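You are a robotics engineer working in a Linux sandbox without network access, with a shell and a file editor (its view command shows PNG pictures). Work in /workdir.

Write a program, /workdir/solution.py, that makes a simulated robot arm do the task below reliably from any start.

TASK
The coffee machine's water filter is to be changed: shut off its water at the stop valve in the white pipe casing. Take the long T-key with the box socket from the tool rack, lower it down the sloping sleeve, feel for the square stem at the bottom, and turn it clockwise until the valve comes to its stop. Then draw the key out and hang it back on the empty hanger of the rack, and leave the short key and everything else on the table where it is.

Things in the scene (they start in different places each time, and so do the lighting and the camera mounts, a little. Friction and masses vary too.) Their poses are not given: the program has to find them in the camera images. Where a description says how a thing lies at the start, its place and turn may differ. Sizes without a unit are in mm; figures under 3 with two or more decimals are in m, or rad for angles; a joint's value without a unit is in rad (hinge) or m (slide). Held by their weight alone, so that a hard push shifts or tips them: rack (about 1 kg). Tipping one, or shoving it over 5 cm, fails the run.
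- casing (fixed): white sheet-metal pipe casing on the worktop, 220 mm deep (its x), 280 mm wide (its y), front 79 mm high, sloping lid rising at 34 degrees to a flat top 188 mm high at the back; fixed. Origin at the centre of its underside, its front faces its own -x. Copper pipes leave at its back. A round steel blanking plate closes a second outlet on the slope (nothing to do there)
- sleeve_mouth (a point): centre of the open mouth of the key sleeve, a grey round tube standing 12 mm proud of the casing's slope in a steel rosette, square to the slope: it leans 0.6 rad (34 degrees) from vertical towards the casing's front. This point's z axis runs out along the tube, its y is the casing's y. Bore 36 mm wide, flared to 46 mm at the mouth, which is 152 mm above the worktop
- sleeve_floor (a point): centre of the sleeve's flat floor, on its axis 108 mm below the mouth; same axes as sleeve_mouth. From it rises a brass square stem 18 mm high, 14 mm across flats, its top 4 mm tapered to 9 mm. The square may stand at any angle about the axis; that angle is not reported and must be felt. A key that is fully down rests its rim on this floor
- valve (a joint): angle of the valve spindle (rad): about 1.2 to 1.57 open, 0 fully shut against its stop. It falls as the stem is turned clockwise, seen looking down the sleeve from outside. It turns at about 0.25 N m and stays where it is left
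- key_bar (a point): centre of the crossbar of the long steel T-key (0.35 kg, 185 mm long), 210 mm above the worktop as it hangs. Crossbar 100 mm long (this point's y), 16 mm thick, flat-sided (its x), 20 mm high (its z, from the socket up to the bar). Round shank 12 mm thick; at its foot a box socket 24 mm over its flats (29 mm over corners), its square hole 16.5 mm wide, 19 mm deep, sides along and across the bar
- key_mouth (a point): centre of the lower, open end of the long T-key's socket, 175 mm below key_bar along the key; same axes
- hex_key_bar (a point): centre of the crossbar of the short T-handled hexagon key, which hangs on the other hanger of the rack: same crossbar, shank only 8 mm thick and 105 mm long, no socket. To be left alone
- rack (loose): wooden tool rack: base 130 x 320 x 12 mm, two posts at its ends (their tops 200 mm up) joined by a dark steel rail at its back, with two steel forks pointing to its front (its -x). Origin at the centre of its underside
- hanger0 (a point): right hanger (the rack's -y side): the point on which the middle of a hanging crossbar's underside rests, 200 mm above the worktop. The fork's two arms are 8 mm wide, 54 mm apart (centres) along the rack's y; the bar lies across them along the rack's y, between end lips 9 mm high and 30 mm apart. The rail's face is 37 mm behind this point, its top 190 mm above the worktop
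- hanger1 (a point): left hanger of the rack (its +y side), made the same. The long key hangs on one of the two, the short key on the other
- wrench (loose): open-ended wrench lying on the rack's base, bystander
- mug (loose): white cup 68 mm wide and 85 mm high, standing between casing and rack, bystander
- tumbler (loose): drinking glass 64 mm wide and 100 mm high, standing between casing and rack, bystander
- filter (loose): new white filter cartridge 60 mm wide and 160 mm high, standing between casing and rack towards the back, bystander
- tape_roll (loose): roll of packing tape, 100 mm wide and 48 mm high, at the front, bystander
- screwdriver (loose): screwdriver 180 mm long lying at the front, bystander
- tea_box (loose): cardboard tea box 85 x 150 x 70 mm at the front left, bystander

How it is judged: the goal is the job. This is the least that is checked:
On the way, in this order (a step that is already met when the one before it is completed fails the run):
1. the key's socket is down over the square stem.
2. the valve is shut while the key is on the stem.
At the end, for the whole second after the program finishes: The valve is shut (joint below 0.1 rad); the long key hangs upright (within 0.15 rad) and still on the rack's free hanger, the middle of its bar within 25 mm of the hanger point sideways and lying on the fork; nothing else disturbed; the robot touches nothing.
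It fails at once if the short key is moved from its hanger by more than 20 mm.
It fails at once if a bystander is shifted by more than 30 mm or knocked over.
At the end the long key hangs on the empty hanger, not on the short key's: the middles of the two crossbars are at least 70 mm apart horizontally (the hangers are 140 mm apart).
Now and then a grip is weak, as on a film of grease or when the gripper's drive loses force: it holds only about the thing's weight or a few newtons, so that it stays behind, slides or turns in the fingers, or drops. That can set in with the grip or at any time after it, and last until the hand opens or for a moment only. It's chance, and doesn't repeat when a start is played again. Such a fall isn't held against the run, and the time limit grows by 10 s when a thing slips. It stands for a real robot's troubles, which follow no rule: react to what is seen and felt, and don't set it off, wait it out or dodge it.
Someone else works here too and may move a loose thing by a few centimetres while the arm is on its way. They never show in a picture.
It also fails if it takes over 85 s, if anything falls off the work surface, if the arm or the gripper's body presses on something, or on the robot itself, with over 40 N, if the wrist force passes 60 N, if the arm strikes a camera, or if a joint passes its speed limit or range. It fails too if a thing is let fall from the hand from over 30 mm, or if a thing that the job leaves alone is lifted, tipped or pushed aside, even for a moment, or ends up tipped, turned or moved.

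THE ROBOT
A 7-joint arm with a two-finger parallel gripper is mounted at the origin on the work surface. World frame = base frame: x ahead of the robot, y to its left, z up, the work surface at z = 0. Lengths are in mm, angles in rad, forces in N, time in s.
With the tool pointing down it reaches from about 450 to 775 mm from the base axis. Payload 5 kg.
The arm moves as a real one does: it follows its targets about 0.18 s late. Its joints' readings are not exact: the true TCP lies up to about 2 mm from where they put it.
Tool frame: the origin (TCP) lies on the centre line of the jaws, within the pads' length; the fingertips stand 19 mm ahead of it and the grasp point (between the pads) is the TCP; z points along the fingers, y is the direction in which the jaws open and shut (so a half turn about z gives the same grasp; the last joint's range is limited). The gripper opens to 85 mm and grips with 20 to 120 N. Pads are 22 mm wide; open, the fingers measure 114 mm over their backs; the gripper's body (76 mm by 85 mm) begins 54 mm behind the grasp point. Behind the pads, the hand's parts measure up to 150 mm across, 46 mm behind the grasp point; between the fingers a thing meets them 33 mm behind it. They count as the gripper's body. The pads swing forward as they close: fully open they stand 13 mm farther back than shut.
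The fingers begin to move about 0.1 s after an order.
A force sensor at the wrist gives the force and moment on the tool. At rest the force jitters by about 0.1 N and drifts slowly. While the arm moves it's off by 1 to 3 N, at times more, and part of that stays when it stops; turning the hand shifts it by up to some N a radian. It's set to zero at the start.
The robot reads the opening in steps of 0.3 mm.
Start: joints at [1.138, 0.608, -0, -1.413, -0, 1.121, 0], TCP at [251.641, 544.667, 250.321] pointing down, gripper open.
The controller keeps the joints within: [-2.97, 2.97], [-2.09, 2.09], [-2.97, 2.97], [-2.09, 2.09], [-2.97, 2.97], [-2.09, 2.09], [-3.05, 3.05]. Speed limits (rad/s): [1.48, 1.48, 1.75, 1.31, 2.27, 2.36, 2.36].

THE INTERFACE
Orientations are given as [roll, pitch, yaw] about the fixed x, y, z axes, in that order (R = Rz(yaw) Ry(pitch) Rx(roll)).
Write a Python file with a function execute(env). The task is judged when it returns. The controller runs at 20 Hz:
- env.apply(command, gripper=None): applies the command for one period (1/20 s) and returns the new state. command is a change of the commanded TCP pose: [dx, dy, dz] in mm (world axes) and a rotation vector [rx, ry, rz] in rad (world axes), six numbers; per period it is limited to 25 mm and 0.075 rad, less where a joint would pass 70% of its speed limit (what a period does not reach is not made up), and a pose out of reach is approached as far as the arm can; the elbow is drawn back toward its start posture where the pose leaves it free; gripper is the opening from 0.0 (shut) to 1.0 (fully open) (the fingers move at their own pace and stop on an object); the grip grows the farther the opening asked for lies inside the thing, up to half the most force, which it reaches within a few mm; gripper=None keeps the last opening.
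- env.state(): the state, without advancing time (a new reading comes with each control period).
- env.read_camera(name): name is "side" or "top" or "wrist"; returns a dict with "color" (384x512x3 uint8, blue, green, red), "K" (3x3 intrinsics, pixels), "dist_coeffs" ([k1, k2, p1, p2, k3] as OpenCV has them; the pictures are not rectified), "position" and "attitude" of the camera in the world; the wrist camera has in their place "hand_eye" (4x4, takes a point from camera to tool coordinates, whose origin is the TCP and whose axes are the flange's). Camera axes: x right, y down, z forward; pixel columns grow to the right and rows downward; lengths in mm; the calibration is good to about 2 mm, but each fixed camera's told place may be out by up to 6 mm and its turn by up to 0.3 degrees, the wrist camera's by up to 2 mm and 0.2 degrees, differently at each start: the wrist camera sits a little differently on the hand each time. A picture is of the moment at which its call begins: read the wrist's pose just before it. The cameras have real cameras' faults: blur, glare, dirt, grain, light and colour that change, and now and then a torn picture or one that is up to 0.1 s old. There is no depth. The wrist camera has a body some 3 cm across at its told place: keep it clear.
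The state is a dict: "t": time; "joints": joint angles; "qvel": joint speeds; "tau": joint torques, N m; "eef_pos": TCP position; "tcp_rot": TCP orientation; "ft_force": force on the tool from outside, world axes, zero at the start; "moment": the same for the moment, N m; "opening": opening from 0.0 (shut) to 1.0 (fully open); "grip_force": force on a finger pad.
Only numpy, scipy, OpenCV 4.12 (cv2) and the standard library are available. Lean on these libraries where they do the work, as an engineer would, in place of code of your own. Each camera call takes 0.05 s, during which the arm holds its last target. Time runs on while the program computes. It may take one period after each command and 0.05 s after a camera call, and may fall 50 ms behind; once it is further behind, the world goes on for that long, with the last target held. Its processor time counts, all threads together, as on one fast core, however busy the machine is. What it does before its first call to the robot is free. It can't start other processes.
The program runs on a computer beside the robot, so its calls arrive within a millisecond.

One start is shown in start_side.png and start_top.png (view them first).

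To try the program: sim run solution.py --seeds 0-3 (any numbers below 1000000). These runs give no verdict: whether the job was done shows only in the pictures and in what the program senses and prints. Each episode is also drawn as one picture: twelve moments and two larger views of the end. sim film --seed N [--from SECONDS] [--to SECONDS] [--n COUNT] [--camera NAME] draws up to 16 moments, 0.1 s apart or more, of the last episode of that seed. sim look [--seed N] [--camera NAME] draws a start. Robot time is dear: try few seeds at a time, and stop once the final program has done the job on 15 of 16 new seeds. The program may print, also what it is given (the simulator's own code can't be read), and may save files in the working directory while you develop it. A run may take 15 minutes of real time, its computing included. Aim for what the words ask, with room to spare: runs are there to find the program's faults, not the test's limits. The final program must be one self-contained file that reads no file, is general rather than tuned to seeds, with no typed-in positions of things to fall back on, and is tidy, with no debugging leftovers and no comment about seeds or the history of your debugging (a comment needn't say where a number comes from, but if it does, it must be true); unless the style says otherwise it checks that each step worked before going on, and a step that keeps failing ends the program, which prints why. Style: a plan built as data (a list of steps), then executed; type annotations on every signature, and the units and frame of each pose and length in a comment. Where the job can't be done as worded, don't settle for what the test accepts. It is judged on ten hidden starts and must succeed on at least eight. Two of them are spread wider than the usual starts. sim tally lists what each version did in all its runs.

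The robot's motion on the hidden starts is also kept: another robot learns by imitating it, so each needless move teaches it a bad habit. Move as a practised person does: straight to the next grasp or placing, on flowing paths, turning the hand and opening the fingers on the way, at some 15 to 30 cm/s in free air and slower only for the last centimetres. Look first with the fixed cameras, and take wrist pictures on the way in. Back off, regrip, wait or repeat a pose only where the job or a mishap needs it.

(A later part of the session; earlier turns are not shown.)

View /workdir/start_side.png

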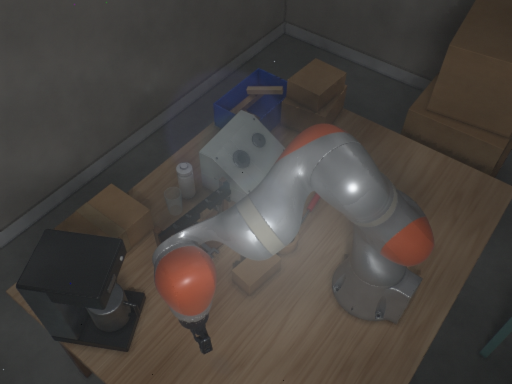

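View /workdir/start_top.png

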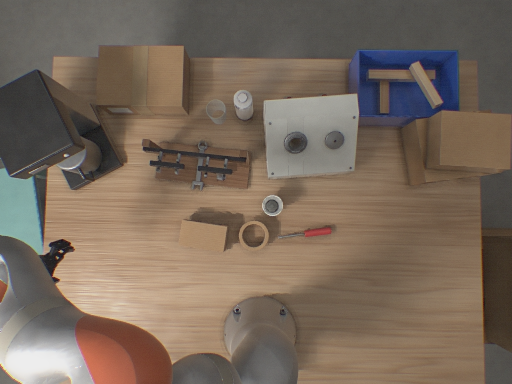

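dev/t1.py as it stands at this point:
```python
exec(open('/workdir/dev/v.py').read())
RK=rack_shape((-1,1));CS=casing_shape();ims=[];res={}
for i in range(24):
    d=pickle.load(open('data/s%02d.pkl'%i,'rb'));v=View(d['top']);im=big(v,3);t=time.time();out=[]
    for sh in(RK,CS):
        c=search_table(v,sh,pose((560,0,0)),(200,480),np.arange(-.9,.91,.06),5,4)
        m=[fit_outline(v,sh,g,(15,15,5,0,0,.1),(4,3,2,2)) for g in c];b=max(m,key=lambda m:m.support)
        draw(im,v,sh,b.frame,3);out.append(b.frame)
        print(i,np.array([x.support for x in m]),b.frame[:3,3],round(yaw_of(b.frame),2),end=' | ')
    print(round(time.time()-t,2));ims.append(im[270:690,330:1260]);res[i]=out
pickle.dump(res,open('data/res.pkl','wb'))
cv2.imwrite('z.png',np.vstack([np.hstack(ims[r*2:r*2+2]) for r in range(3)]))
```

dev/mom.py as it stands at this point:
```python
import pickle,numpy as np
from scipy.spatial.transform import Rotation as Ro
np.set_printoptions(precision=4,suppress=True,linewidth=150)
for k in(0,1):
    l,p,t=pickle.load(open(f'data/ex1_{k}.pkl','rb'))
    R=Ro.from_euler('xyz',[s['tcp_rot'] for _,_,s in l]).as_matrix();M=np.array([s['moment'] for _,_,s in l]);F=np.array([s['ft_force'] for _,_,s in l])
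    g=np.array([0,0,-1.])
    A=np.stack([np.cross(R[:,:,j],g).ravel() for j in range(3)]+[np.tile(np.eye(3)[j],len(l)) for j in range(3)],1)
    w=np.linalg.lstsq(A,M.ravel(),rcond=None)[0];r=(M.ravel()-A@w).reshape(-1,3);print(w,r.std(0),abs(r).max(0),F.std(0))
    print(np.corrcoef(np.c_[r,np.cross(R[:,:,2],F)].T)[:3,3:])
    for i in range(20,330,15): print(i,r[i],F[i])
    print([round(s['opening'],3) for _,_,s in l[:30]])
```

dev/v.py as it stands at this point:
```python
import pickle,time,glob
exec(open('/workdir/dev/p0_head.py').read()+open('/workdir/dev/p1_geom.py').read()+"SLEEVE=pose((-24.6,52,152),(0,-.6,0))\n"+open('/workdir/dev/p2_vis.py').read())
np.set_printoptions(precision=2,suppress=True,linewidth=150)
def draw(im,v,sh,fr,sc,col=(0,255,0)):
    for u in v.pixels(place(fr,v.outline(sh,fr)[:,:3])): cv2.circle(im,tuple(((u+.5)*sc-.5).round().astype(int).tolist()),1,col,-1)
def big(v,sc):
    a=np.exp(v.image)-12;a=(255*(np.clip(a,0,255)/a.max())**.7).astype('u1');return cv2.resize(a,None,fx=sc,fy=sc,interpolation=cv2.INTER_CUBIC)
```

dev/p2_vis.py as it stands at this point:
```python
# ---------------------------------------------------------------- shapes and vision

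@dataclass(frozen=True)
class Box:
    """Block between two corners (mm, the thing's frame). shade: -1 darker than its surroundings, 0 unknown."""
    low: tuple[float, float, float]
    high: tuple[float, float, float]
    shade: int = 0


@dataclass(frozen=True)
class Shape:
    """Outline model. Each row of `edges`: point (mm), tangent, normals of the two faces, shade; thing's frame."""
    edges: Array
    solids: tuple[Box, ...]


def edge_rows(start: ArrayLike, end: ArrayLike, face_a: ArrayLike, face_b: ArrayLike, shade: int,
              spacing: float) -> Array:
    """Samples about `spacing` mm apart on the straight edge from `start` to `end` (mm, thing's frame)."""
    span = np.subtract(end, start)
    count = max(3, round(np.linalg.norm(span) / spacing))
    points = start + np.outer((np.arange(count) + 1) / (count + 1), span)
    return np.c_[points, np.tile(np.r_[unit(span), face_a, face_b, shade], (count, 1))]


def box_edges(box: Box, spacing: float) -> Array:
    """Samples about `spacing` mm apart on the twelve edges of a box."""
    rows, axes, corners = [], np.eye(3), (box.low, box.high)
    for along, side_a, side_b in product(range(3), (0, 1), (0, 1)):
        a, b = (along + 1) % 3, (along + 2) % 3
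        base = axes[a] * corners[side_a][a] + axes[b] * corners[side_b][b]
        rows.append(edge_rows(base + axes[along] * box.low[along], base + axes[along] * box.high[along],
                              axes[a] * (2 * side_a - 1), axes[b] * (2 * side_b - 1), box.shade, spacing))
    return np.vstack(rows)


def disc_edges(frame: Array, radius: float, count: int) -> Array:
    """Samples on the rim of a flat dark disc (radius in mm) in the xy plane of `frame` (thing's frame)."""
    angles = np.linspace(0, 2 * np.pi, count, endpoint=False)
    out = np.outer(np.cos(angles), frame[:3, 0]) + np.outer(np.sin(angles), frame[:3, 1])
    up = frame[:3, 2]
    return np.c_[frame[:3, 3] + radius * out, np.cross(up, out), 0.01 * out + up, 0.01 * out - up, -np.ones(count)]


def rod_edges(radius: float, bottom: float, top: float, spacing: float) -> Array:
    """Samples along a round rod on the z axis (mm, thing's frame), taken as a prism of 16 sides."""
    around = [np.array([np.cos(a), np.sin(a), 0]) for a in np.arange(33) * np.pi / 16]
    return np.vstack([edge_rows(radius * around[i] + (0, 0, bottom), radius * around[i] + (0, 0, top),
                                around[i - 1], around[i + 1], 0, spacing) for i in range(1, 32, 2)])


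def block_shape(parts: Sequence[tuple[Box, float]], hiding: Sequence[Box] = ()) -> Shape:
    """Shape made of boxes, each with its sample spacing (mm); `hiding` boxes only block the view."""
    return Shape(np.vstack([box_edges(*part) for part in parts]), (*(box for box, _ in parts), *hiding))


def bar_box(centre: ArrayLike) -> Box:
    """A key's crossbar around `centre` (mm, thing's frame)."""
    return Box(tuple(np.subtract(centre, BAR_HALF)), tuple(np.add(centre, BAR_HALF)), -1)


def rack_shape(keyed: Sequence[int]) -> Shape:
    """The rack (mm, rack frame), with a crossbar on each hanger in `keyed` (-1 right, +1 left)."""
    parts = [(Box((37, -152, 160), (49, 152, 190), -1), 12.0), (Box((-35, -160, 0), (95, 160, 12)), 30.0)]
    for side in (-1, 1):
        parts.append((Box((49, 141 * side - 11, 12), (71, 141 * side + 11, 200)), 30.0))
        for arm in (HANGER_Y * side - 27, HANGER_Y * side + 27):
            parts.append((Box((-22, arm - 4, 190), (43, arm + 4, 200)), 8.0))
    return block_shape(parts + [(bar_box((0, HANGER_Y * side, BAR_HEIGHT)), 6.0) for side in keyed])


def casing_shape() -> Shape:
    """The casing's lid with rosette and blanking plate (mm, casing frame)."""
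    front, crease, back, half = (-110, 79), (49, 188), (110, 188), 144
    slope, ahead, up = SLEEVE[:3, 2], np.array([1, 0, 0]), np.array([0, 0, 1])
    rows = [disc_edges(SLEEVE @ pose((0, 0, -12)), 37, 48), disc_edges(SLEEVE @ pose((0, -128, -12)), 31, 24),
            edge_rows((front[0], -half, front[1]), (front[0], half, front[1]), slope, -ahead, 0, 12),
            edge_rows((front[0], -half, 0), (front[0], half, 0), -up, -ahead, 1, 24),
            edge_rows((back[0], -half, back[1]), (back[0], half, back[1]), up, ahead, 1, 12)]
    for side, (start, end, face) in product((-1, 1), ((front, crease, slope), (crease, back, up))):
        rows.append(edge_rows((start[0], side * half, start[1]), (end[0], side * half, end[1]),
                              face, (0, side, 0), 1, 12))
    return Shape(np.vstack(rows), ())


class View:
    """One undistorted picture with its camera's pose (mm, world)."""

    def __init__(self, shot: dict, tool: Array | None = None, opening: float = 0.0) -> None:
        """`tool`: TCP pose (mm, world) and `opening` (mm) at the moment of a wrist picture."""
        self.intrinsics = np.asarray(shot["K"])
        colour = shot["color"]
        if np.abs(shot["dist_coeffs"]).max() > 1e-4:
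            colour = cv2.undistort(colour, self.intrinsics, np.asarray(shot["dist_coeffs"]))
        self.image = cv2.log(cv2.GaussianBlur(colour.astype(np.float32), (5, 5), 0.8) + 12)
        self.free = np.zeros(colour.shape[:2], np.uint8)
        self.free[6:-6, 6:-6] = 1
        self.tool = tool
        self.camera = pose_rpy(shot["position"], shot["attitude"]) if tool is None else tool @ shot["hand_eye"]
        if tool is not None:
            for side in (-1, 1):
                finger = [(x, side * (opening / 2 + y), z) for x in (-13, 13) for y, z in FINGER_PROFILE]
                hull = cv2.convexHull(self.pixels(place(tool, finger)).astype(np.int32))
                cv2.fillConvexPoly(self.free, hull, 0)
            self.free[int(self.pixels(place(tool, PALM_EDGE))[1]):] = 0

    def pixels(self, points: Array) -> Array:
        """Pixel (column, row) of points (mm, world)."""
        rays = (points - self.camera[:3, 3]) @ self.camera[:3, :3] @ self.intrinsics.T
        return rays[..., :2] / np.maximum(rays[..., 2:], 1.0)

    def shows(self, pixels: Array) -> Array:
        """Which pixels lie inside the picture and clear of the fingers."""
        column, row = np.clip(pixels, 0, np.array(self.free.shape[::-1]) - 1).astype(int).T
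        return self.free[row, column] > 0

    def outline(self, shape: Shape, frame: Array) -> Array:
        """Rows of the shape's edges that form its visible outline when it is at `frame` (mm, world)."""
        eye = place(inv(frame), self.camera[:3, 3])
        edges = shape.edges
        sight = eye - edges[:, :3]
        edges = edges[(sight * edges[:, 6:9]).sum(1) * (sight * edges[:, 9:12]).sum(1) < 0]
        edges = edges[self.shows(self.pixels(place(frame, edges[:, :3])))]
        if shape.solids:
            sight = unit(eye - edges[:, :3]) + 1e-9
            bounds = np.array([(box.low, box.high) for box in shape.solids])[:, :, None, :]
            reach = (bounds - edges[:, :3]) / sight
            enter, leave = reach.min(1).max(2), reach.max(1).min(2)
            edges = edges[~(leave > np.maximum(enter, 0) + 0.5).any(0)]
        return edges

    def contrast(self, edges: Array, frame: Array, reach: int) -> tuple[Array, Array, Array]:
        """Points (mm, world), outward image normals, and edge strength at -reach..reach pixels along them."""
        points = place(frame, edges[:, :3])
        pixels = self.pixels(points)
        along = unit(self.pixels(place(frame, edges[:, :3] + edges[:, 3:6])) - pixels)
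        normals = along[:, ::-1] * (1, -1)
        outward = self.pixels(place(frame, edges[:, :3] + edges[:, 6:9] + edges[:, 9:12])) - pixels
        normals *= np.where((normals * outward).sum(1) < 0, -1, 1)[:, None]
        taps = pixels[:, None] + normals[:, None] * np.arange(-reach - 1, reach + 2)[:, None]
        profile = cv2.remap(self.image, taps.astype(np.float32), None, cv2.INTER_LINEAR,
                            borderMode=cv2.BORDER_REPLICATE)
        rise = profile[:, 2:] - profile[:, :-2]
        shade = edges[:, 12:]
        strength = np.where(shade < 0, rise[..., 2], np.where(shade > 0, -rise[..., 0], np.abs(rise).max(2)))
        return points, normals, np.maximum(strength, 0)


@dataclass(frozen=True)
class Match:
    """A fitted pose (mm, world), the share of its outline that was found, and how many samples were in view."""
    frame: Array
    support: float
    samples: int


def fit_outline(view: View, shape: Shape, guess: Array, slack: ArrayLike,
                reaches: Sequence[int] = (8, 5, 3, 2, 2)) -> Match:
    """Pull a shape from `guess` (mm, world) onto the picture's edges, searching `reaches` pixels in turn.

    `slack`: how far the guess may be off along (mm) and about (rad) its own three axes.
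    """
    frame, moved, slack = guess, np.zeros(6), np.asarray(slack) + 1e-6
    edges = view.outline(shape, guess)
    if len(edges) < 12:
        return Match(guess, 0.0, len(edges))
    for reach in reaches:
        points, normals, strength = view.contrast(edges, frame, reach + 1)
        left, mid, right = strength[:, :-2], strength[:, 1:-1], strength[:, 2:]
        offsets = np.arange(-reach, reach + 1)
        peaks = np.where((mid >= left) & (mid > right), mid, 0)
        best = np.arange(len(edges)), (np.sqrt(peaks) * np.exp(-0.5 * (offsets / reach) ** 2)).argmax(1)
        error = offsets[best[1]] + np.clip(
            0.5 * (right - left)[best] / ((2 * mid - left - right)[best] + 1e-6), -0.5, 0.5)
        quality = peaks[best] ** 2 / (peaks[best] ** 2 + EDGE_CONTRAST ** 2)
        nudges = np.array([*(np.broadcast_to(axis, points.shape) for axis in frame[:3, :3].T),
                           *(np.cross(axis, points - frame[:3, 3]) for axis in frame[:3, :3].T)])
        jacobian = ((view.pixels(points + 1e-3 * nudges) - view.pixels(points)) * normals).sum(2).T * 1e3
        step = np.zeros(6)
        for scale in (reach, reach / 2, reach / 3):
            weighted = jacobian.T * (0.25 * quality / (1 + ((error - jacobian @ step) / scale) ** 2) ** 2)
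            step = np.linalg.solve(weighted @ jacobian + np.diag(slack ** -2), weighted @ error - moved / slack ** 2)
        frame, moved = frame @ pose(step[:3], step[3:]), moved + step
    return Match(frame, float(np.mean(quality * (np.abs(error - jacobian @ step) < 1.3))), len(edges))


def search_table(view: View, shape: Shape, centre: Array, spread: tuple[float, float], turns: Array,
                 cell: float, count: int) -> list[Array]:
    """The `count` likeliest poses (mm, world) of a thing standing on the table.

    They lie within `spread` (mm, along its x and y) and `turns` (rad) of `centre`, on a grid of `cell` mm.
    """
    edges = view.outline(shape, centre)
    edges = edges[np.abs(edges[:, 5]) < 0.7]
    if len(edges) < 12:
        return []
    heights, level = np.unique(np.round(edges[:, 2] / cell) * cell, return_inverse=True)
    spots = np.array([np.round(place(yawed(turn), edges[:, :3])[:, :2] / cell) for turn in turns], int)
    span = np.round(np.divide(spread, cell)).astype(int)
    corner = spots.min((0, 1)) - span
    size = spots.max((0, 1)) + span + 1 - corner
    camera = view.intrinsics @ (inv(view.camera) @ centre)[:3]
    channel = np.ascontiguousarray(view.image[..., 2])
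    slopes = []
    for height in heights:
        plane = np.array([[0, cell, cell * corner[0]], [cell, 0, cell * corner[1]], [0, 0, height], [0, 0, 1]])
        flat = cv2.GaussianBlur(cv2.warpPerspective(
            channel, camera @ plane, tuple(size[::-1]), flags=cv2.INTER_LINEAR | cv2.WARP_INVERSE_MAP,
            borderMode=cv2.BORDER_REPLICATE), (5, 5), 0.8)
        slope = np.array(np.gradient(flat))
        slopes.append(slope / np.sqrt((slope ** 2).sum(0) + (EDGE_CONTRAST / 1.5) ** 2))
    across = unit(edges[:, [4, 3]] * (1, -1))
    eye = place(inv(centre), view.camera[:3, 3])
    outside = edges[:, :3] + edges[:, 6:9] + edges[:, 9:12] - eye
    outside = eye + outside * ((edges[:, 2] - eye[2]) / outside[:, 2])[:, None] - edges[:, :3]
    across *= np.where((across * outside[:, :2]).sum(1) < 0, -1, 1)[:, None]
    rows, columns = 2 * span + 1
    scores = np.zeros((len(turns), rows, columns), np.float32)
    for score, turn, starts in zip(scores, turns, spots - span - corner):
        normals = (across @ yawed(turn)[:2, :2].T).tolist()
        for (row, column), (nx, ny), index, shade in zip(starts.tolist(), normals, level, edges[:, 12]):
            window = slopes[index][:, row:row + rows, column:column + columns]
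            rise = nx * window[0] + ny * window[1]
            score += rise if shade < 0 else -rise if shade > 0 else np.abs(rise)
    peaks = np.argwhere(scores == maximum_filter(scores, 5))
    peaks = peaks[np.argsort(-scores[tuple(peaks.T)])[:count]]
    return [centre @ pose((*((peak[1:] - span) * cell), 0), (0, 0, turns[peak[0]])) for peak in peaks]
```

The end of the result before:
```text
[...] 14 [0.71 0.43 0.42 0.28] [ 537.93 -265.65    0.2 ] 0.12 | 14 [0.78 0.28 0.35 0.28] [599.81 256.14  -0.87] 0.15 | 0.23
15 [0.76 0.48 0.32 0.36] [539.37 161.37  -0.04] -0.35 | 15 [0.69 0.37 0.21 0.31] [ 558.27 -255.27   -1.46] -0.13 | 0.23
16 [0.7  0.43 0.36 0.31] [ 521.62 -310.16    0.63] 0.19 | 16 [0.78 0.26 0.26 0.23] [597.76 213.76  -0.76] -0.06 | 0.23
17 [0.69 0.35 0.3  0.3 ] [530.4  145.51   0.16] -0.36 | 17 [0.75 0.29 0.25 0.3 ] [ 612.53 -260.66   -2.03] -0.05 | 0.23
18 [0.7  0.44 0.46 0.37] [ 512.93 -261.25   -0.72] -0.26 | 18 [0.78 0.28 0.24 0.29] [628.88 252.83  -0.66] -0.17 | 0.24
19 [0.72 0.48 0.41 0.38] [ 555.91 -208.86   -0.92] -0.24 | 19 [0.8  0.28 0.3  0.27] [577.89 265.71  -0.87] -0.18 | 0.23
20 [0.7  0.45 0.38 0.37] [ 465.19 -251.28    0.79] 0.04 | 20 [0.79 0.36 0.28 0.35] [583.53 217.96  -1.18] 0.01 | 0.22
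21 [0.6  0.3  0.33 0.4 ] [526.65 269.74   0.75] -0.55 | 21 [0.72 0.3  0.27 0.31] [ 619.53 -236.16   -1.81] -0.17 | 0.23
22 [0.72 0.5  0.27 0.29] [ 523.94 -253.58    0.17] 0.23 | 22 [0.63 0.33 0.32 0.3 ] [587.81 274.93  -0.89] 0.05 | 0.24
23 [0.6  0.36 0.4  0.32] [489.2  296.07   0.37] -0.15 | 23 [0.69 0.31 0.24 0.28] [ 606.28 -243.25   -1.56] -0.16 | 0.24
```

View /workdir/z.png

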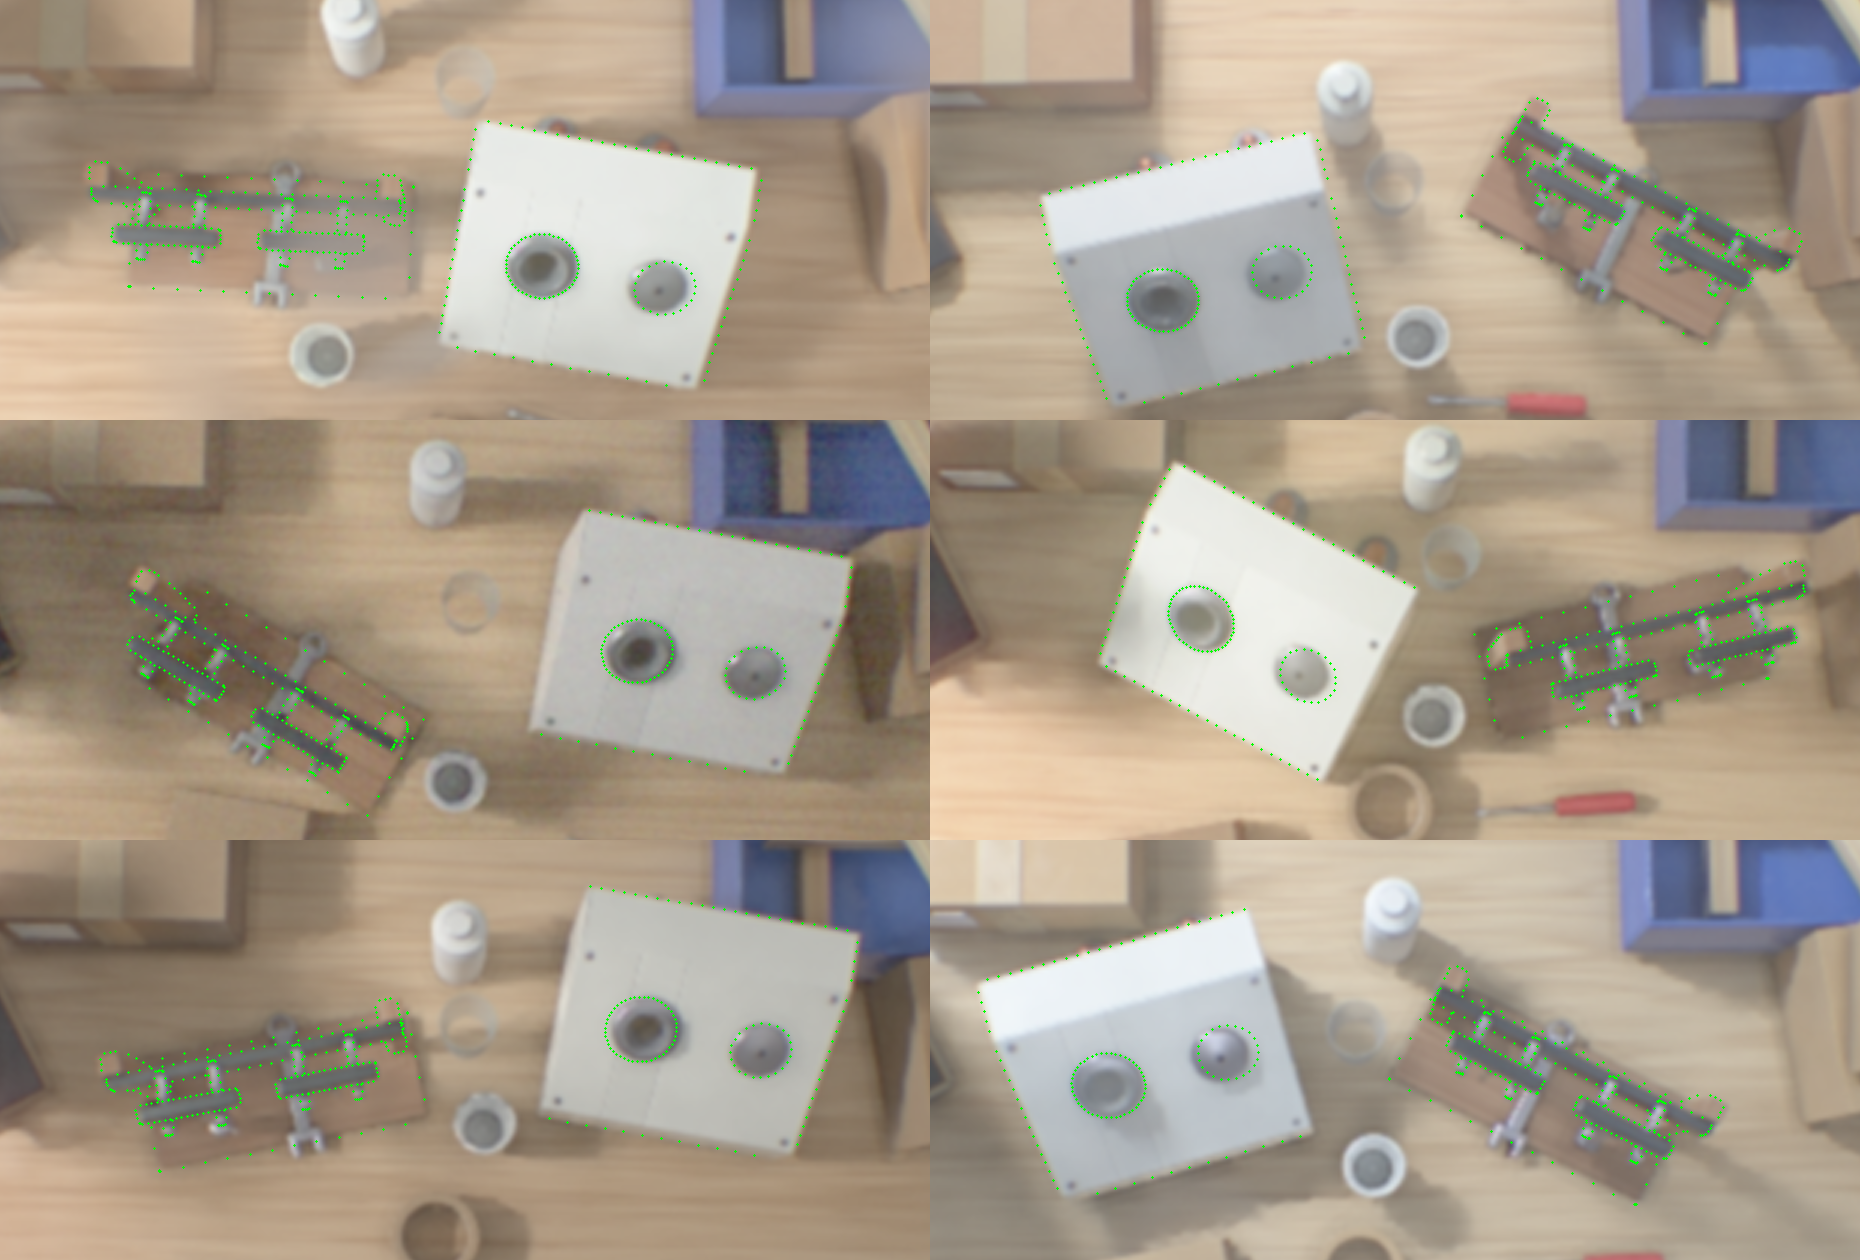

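```bash
cd /workdir; cat > dev/t2.py <<'E'
exec(open('/workdir/dev/v.py').read())
res=pickle.load(open('data/res.pkl','rb'))
def rk(p):
    parts = [(Box((37, -p['rl'], p['rb']), (p['rx'], p['rl'], 190), -1), 8.0), (Box((p['b0'], -160, 0), (p['b0']+130, 160, 12)), 20.0)]
    for side in (-1, 1):
        parts.append((Box((p['px'], p['py'] * side - p['pw'], 12), (p['px']+2*p['pw'], p['py'] * side + p['pw'], 200)), 15.0))
        for arm in (HANGER_Y * side - 27, HANGER_Y * side + 27):
            parts.append((Box((p['f0'], arm - 4, p['fb']), (p['f1'], arm + 4, 200)), 6.0))
    return block_shape(parts,[bar_box((0,s*70,210)) for s in(-1,1)])
def cs(p):
    front, crease, back, half = (p['fx'], p['fz']), (49, p['tz']), (p['bx'], p['tz']), p['h']
    S=pose((p['sx'],p['sy'],152),(0,-.6,0))
    slope, ahead, up = S[:3, 2], np.array([1, 0, 0]), np.array([0, 0, 1])
    rows = [disc_edges(S @ pose((0, 0, -12)), p['r'], 48), disc_edges(S @ pose((p['px'], p['py'], -12)), p['r2'], 36),
            edge_rows((front[0], -half, front[1]), (front[0], half, front[1]), slope, -ahead, 0, 12),
            edge_rows((back[0], -half, back[1]), (back[0], half, back[1]), up, ahead, 1, 12)]
    for side, (start, end, face) in product((-1, 1), ((front, crease, slope), (crease, back, up))):
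        rows.append(edge_rows((start[0], side * half, start[1]), (end[0], side * half, end[1]),face, (0, side, 0), 1, 8))
    return Shape(np.vstack(rows), ())
V=[[],[]]
for k in(0,1):
    l,p,t=pickle.load(open(f'data/ex1_{k}.pkl','rb'))
    for i,(s,c) in enumerate(p):
        v=View(c,pose_rpy(s['eef_pos'],s['tcp_rot']),s['opening']*85);j=int(i>=4)
        sh=(rack_shape((-1,1)),casing_shape())[j]
        g=search_table(v,sh,res[k][j],(40,40),np.arange(-.06,.07,.03),2.5,1)[0]
        m=fit_outline(v,sh,g,(8,8,3,.003,.003,.03));print(k,i,m.support,m.samples,m.frame[:3,3],yaw_of(m.frame));V[j].append([v,m.frame])
for i in range(0,24,2):
    v=View(pickle.load(open('data/s%02d.pkl'%i,'rb'))['top'])
    for j in(0,1):V[j].append([v,res[i][j]])
def score(sh,Vs):
    t=0
    for v,f in Vs:
        e=v.outline(sh,f);s=v.contrast(e,f,0)[2][:,0];t+=np.mean(np.sqrt(np.minimum(s,1.5)))
    return t/len(Vs)
ims=[]
for j,fn,p in((0,rk,dict(rl=152,rb=160,rx=49,b0=-35,px=49,py=141,pw=11,f0=-22,f1=43,fb=190)),(1,cs,dict(fx=-110,fz=79,tz=188,bx=110,h=143,sx=-24.6,sy=51,r=37,r2=30,px=0,py=-124))):
    for it in range(6):
        for x in V[j]: x[1]=fit_outline(x[0],fn(p),x[1],(3,3,1,.001,.001,.01),(4,2,2)).frame
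        for k in p:
            if k in('tz','fz'):continue
            c=p[k]+np.array([-6,-4,-2,-1,-.5,0,.5,1,2,4,6]);p[k]=float(c[np.argmax([score(fn({**p,k:x}),V[j]) for x in c])])
    print(p,score(fn(p),V[j]))
    for v,f in V[j][:10]: print(f[:3,3],round(yaw_of(f),3))
    for n in((0,1,5),(1,4,7))[j]:
        v,f=V[j][n];im=big(v,2);im[cv2.resize(v.free,None,fx=2,fy=2)==0]//=2;draw(im,v,fn(p),f,2);ims.append(im[:,250:900])
cv2.imwrite('z.png',np.vstack([np.hstack(ims[:3]),np.hstack(ims[3:])]))
E
python3 dev/t2.py
```

View /workdir/z.png

```text
0 0 0.6231057643890381 241 [540.18 189.9   -0.92] -0.06156777631525493
0 1 0.5709317326545715 193 [540.53 190.76   0.37] -0.0626951842759095
0 2 0.5191095471382141 149 [540.67 191.12   0.24] -0.06503068139066809
0 3 0.5604461431503296 79 [541.31 189.45   0.12] -0.057311308217377385
0 4 0.49581748247146606 98 [ 527.2  -162.76   -3.16] -0.1747858226566413
0 5 0.5988365411758423 128 [ 527.72 -162.65   -1.1 ] -0.18158440562093647
0 6 0.6189319491386414 100 [ 525.17 -161.91   -1.56] -0.2054654087702491
0 7 0.5736841559410095 87 [ 524.57 -160.85   -0.26] -0.19299888086368552
0 8 0.8272096514701843 76 [ 528.07 -162.4    -2.58] -0.19711076750768844
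1 0 0.5472614765167236 158 [ 548.7  -260.95   -0.4 ] -0.526136373897658
1 1 0.6174024343490601 238 [ 549.02 -261.79   -0.03] -0.5225296540943017
1 2 0.5239601731300354 142 [ 550.17 -258.48    1.18] -0.5228724683148436
1 3 0.6634333729743958 198 [ 549.78 -262.63    0.13] -0.5207169530585549
1 4 0.6004602909088135 93 [519.25 177.82  -1.27] 0.20172383512900144
1 5 0.5194051861763 127 [520.86 172.23  -0.72] 0.20368188393396608
1 6 0.5224695801734924 100 [518.05 175.16  -2.96] 0.2047027429362791
1 7 0.5399014949798584 87 [518.46 178.33  -1.96] 0.158231358015353
1 8 0.7320126891136169 50 [521.48 172.47  -1.63] 0.2163586627113219
{'rl': 153.5, 'rb': 159.5, 'rx': 49.0, 'b0': -33.0, 'px': 50.5, 'py': 144.5, 'pw': 10.0, 'f0': -21.5, 'f1': 39.5, 'fb': 190.5} 0.54905355
[539.99 189.82  -0.77] -0.063
[540.44 191.14   0.42] -0.061
[540.62 190.86   0.02] -0.061
[541.25 189.88   0.5 ] -0.058
[ 547.89 -261.06    0.  ] -0.531
[ 549.5  -260.76    0.23] -0.525
[ 549.26 -260.29    0.06] -0.528
[ 550.37 -261.97    0.55] -0.524
[546.96 195.     0.33] -0.053
[501.58 204.61  -0.54] -0.511
{'fx': -111.0, 'fz': 79, 'tz': 188, 'bx': 110.0, 'h': 142.5, 'sx': -24.6, 'sy': 51.0, 'r': 37.0, 'r2': 31.0, 'px': 0.0, 'py': -122.0} 0.58703697
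[ 526.81 -162.25   -2.69] -0.19
[ 527.29 -161.62   -0.65] -0.192
[ 525.79 -160.76   -1.62] -0.198
[ 525.93 -159.07   -0.61] -0.188
[ 528.23 -161.03   -2.36] -0.196
[521.32 173.76  -0.9 ] 0.202
[521.62 172.83  -1.31] 0.203
[519.62 173.63  -3.25] 0.199
[518.96 179.49  -2.  ] 0.165
[521.21 173.    -2.3 ] 0.208
```

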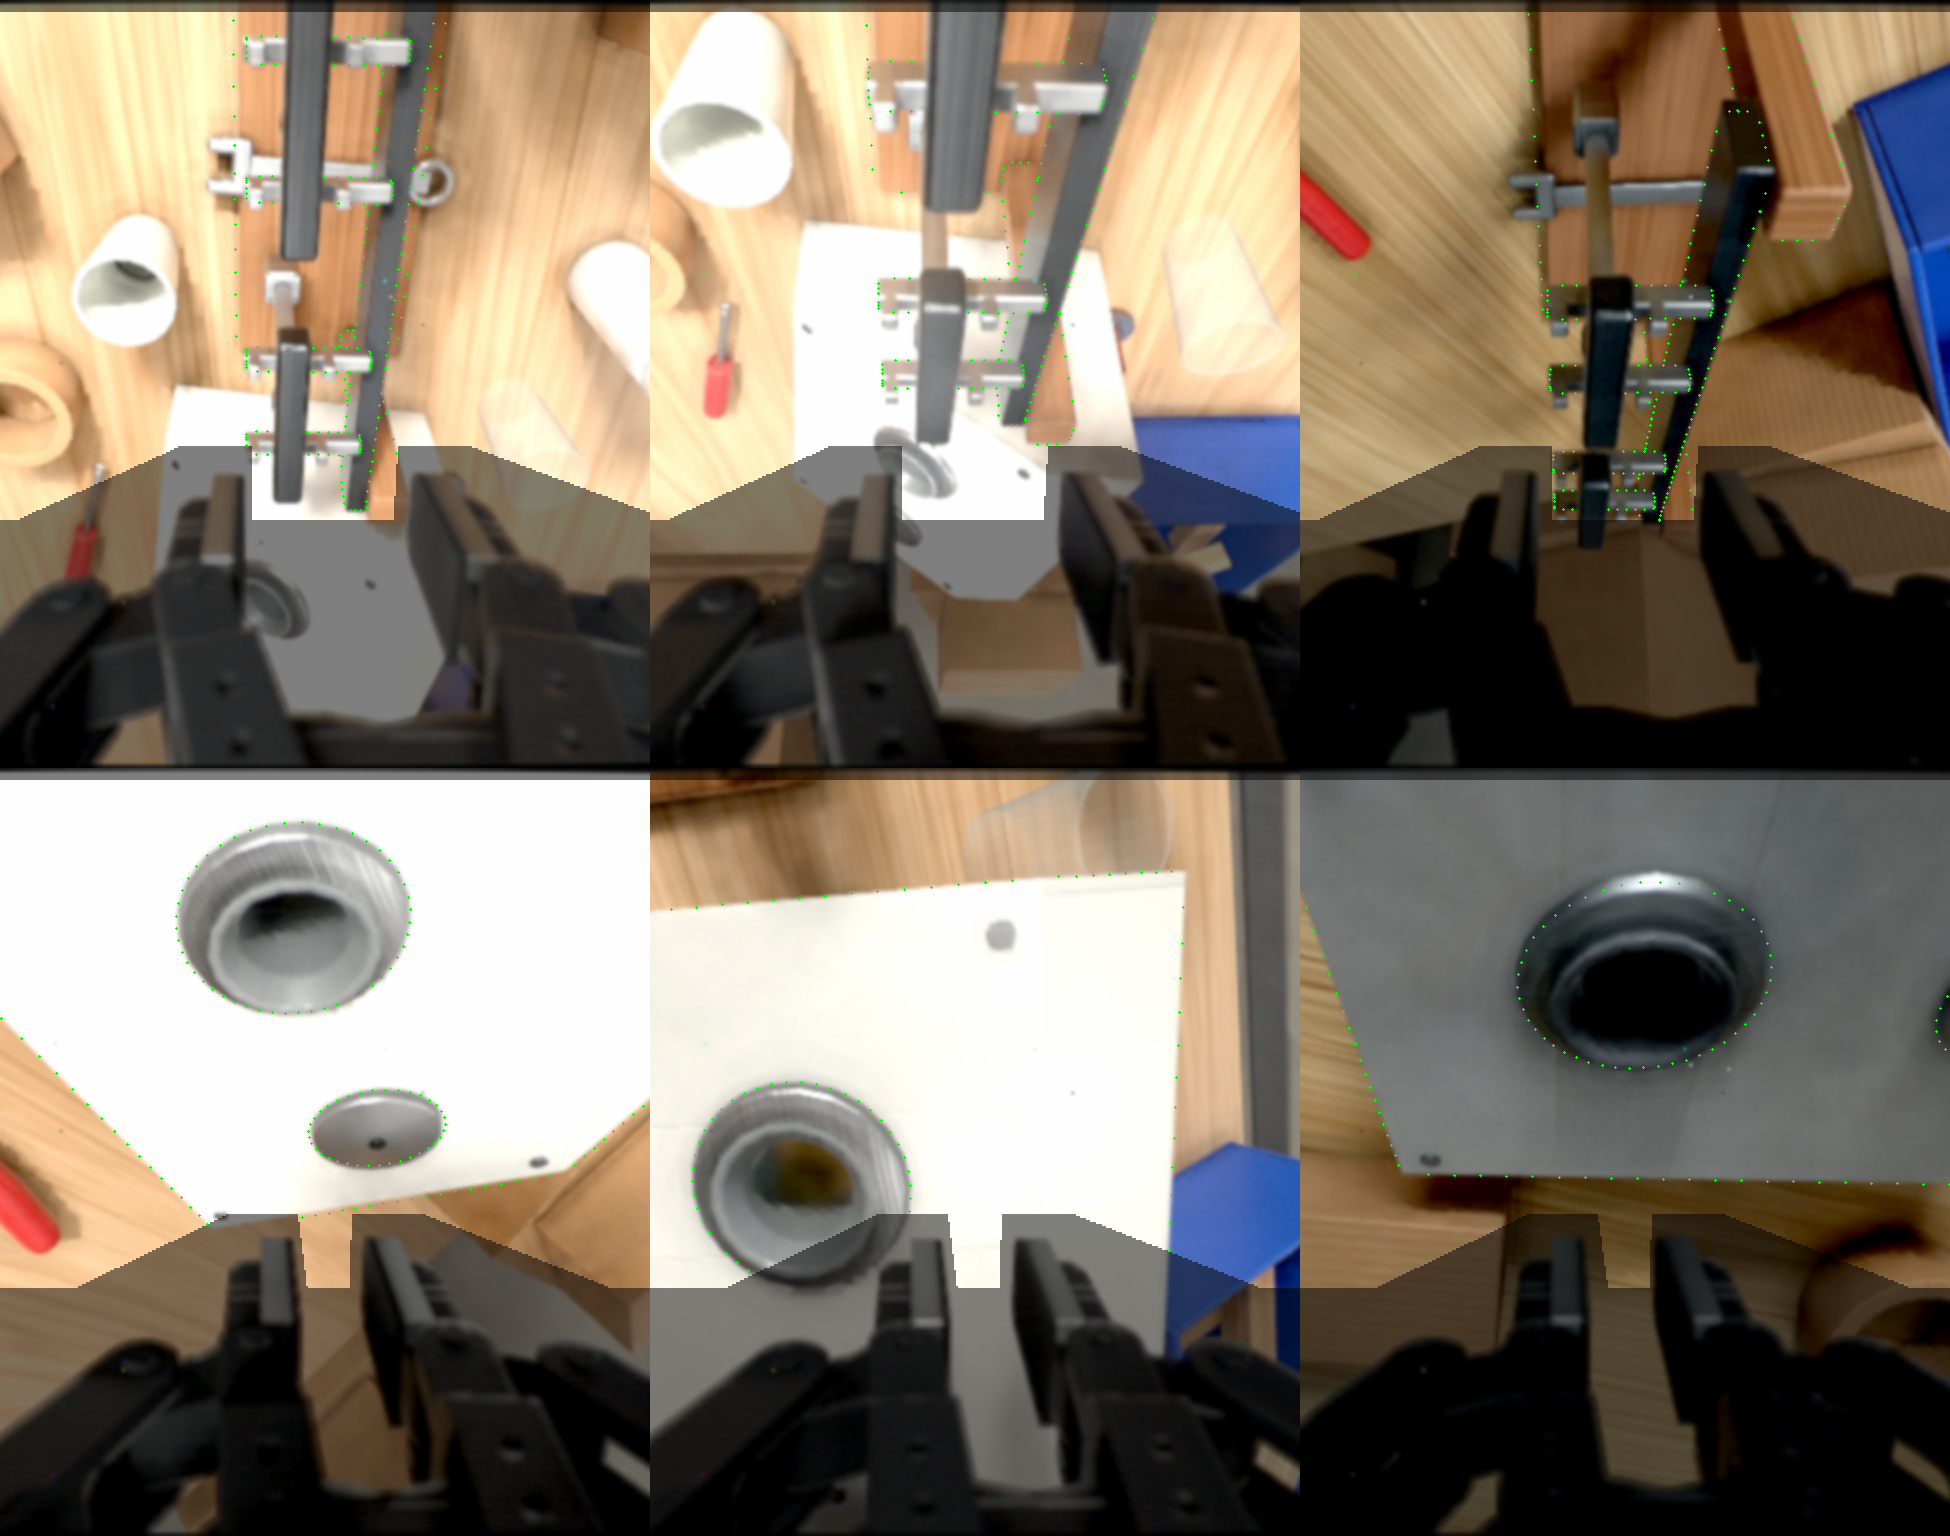

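```bash
cd /workdir; python3 - <<'E'
s=open('dev/p2_vis.py').read()
s=s.replace("(37, -152, 160), (49, 152, 190)","(37, -154, 160), (49, 154, 190)").replace("(-35, -160, 0), (95, 160, 12)","(-33, -160, 0), (97, 160, 12)").replace("(49, 141 * side - 11, 12), (71, 141 * side + 11, 200)","(50, 144.5 * side - 10, 12), (70.5, 144.5 * side + 10, 200)").replace("(-22, arm - 4, 190), (43,","(-21.5, arm - 4, 190), (39.5,")
s=s.replace("(-110, 79), (49, 188), (110, 188), 144","(-111, 79), (49, 188), (110, 188), 142.5").replace("(0, -128, -12)","(0, -122, -12)")
s=s.replace("self.image = cv2.log(cv2.GaussianBlur(colour.astype(np.float32), (5, 5), 0.8) + 12)","self.image = cv2.GaussianBlur(colour.astype(np.float32), (5, 5), 0.8) + 12")
s=s.replace("rise = profile[:, 2:] - profile[:, :-2]","rise = (profile[:, 2:] - profile[:, :-2]) / profile.mean(1, keepdims=True)")
s=s.replace("np.ascontiguousarray(view.image[..., 2])","np.log(view.image[..., 2])").replace("[6:-6, 6:-6]","[8:-8, 8:-8]")
open('dev/p2_vis.py','w').write(s)
E
sed -i 's/(-24.6,52,152)/(-24.6,51,152)/; s/a=np.exp(v.image)-12/a=v.image-12/' dev/v.py
sed -i 's/FINGER_PROFILE=.*/FINGER_PROFILE=((-1.5,18),(12,18),(40,-30),(-1.5,-50),(70,-50));PALM_EDGE=(0,0,-12)/' dev/p0_head.py
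python3 dev/t1.py | cut -c1-150; cat > dev/t3.py <<'E'
exec(open('/workdir/dev/v.py').read())
res=pickle.load(open('data/res.pkl','rb'))
SK=block_shape([(Box((-12,-12,-175),(12,12,-147)),4.)],[bar_box((0,0,0))])
ims=[]
for i in range(24):
    v=View(pickle.load(open('data/s%02d.pkl'%i,'rb'))['top']);im=big(v,5);o=[]
    for s in(1,-1):
        K=res[i][0]@pose((0,70*s,210));u=(v.pixels(place(K,(0,0,-155)))*5+2).astype(int)
        m=fit_outline(v,SK,K,(3,3,1,0,0,0),(2,2));o.append(round(m.support,2))
        cv2.circle(im,tuple(u.tolist()),2,(0,255,0),-1)
        ims.append(cv2.copyMakeBorder(im[u[1]-70:u[1]+70,u[0]-70:u[0]+70],2,2,4*(s>0),4*(s<0),0))
    print(i,o)
cv2.imwrite('z.png',np.vstack([np.hstack(ims[r*12:r*12+12]) for r in range(4)]))
E
python3 dev/t3.py
```

View /workdir/z.png

```text
0 [0.63 0.42 0.36 0.39] [546.86 194.93   0.08] -0.05 | 0 [0.89 0.23 0.28 0.24] [ 534.07 -158.13   -3.01] -0.18 | 0.26
1 [0.8  0.43 0.28 0.38] [ 549.07 -251.76   -0.62] -0.51 | 1 [0.71 0.25 0.28 0.18] [519.35 185.75  -1.95] 0.22 | 0.26
2 [0.73 0.46 0.38 0.48] [501.63 204.36  -0.17] -0.51 | 2 [0.77 0.28 0.3  0.21] [ 578.72 -263.23   -1.72] -0.16 | 0.25
3 [0.76 0.47 0.47 0.45] [ 531.45 -272.11    0.58] 0.26 | 3 [0.87 0.25 0.2  0.25] [567.34 153.75  -2.  ] -0.47 | 0.25
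4 [0.65 0.39 0.38 0.27] [531.32 200.03  -0.5 ] 0.2 | 4 [0.64 0.25 0.31 0.22] [ 620.8  -249.95   -1.9 ] -0.17 | 0.25
5 [0.78 0.37 0.33 0.41] [ 515.54 -179.99   -0.65] -0.49 | 5 [0.84 0.3  0.35 0.25] [569.82 230.92  -3.11] 0.26 | 0.25
6 [0.75 0.46 0.43 0.38] [580.17 239.4   -0.03] -0.06 | 6 [0.8  0.33 0.26 0.28] [ 570.14 -248.09   -1.96] -0.29 | 0.24
7 [0.77 0.46 0.44 0.43] [ 538.49 -263.46   -0.87] -0.23 | 7 [0.86 0.29 0.28 0.3 ] [573.09 270.09  -2.11] -0.12 | 0.25
8 [0.81 0.53 0.3  0.34] [481.98 215.08   0.1 ] -0.11 | 8 [0.84 0.31 0.31 0.31] [ 511.11 -299.57   -2.17] -0.3 | 0.26
9 [0.75 0.48 0.44 0.43] [ 591.26 -266.5     0.63] 0.17 | 9 [0.83 0.32 0.37 0.27] [615.8  275.96  -0.97] 0.11 | 0.26
10 [0.65 0.39 0.27 0.23] [548.31 276.24   0.23] 0.28 | 10 [0.73 0.24 0.27 0.2 ] [ 626.51 -268.68   -1.92] -0.14 | 0.26
11 [0.5  0.18 0.27 0.23] [408.21 354.62   0.04] 0.14 | 11 [0.81 0.31 0.22 0.27] [ 511.93 -288.04   -2.16] -0.61 | 0.26
12 [0.78 0.34 0.47 0.31] [ 529.5  -153.35   -0.18] 0.15 | 12 [0.81 0.32 0.19 0.28] [580.21 235.47  -1.47] -0.13 | 0.26
13 [0.77 0.42 0.44 0.37] [ 599.02 -175.4     0.34] -0.41 | 13 [0.82 0.3  0.32 0.2 ] [543.38 247.7   -1.2 ] 0.25 | 0.26
14 [0.76 0.39 0.4  0.33] [ 537.94 -265.9     0.5 ] 0.12 | 14 [0.8  0.28 0.32 0.21] [599.27 257.44  -1.6 ] 0.14 | 0.27
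15 [0.79 0.49 0.39 0.28] [539.37 161.39   0.02] -0.35 | 15 [0.79 0.32 0.21 0.31] [ 557.17 -259.78   -1.64] -0.13 | 0.25
16 [0.76 0.43 0.36 0.33] [ 521.57 -310.25    0.78] 0.19 | 16 [0.86 0.22 0.24 0.26] [597.77 215.38  -1.5 ] -0.07 | 0.27
17 [0.75 0.41 0.28 0.32] [529.78 146.25  -0.4 ] -0.36 | 17 [0.83 0.32 0.31 0.23] [ 612.54 -264.81   -2.21] -0.05 | 0.26
18 [0.77 0.39 0.4  0.45] [ 512.61 -261.47   -0.42] -0.26 | 18 [0.87 0.3  0.27 0.3 ] [629.18 254.47  -1.51] -0.17 | 0.27
19 [0.78 0.46 0.43 0.37] [ 555.22 -209.11   -1.28] -0.24 | 19 [0.88 0.31 0.26 0.25] [578.46 267.96  -2.63] -0.18 | 0.26
20 [0.77 0.49 0.4  0.4 ] [ 465.05 -251.6     0.96] 0.04 | 20 [0.87 0.32 0.27 0.23] [582.86 218.86  -1.58] 0.01 | 0.26
21 [0.68 0.28 0.38 0.45] [526.28 269.87   1.07] -0.55 | 21 [0.81 0.29 0.28 0.31] [ 618.84 -239.38   -2.23] -0.16 | 0.25
22 [0.77 0.36 0.42 0.3 ] [ 523.58 -253.94    0.09] 0.23 | 22 [0.7  0.7  0.35 0.35] [587.83 275.98  -2.1 ] 0.05 | 0.27
23 [0.67 0.39 0.36 0.42] [488.95 296.11   0.68] -0.15 | 23 [0.78 0.3  0.27 0.33] [ 605.54 -246.91   -1.86] -0.15 | 0.27
0 [0.37, 0.35]
1 [0.54, 0.2]
2 [0.47, 0.45]
3 [0.2, 0.43]
4 [0.52, 0.41]
5 [0.13, 0.57]
6 [0.59, 0.28]
7 [0.19, 0.73]
8 [0.02, 0.75]
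9 [0.77, 0.34]
10 [0.65, 0.29]
11 [0.64, 0.46]
12 [0.36, 0.76]
13 [0.05, 0.75]
14 [0.27, 0.59]
15 [0.78, 0.23]
16 [0.16, 0.52]
17 [0.18, 0.72]
18 [0.59, 0.25]
19 [0.87, 0.27]
20 [0.18, 0.34]
21 [0.52, 0.23]
22 [0.8, 0.18]
23 [0.57, 0.14]
```

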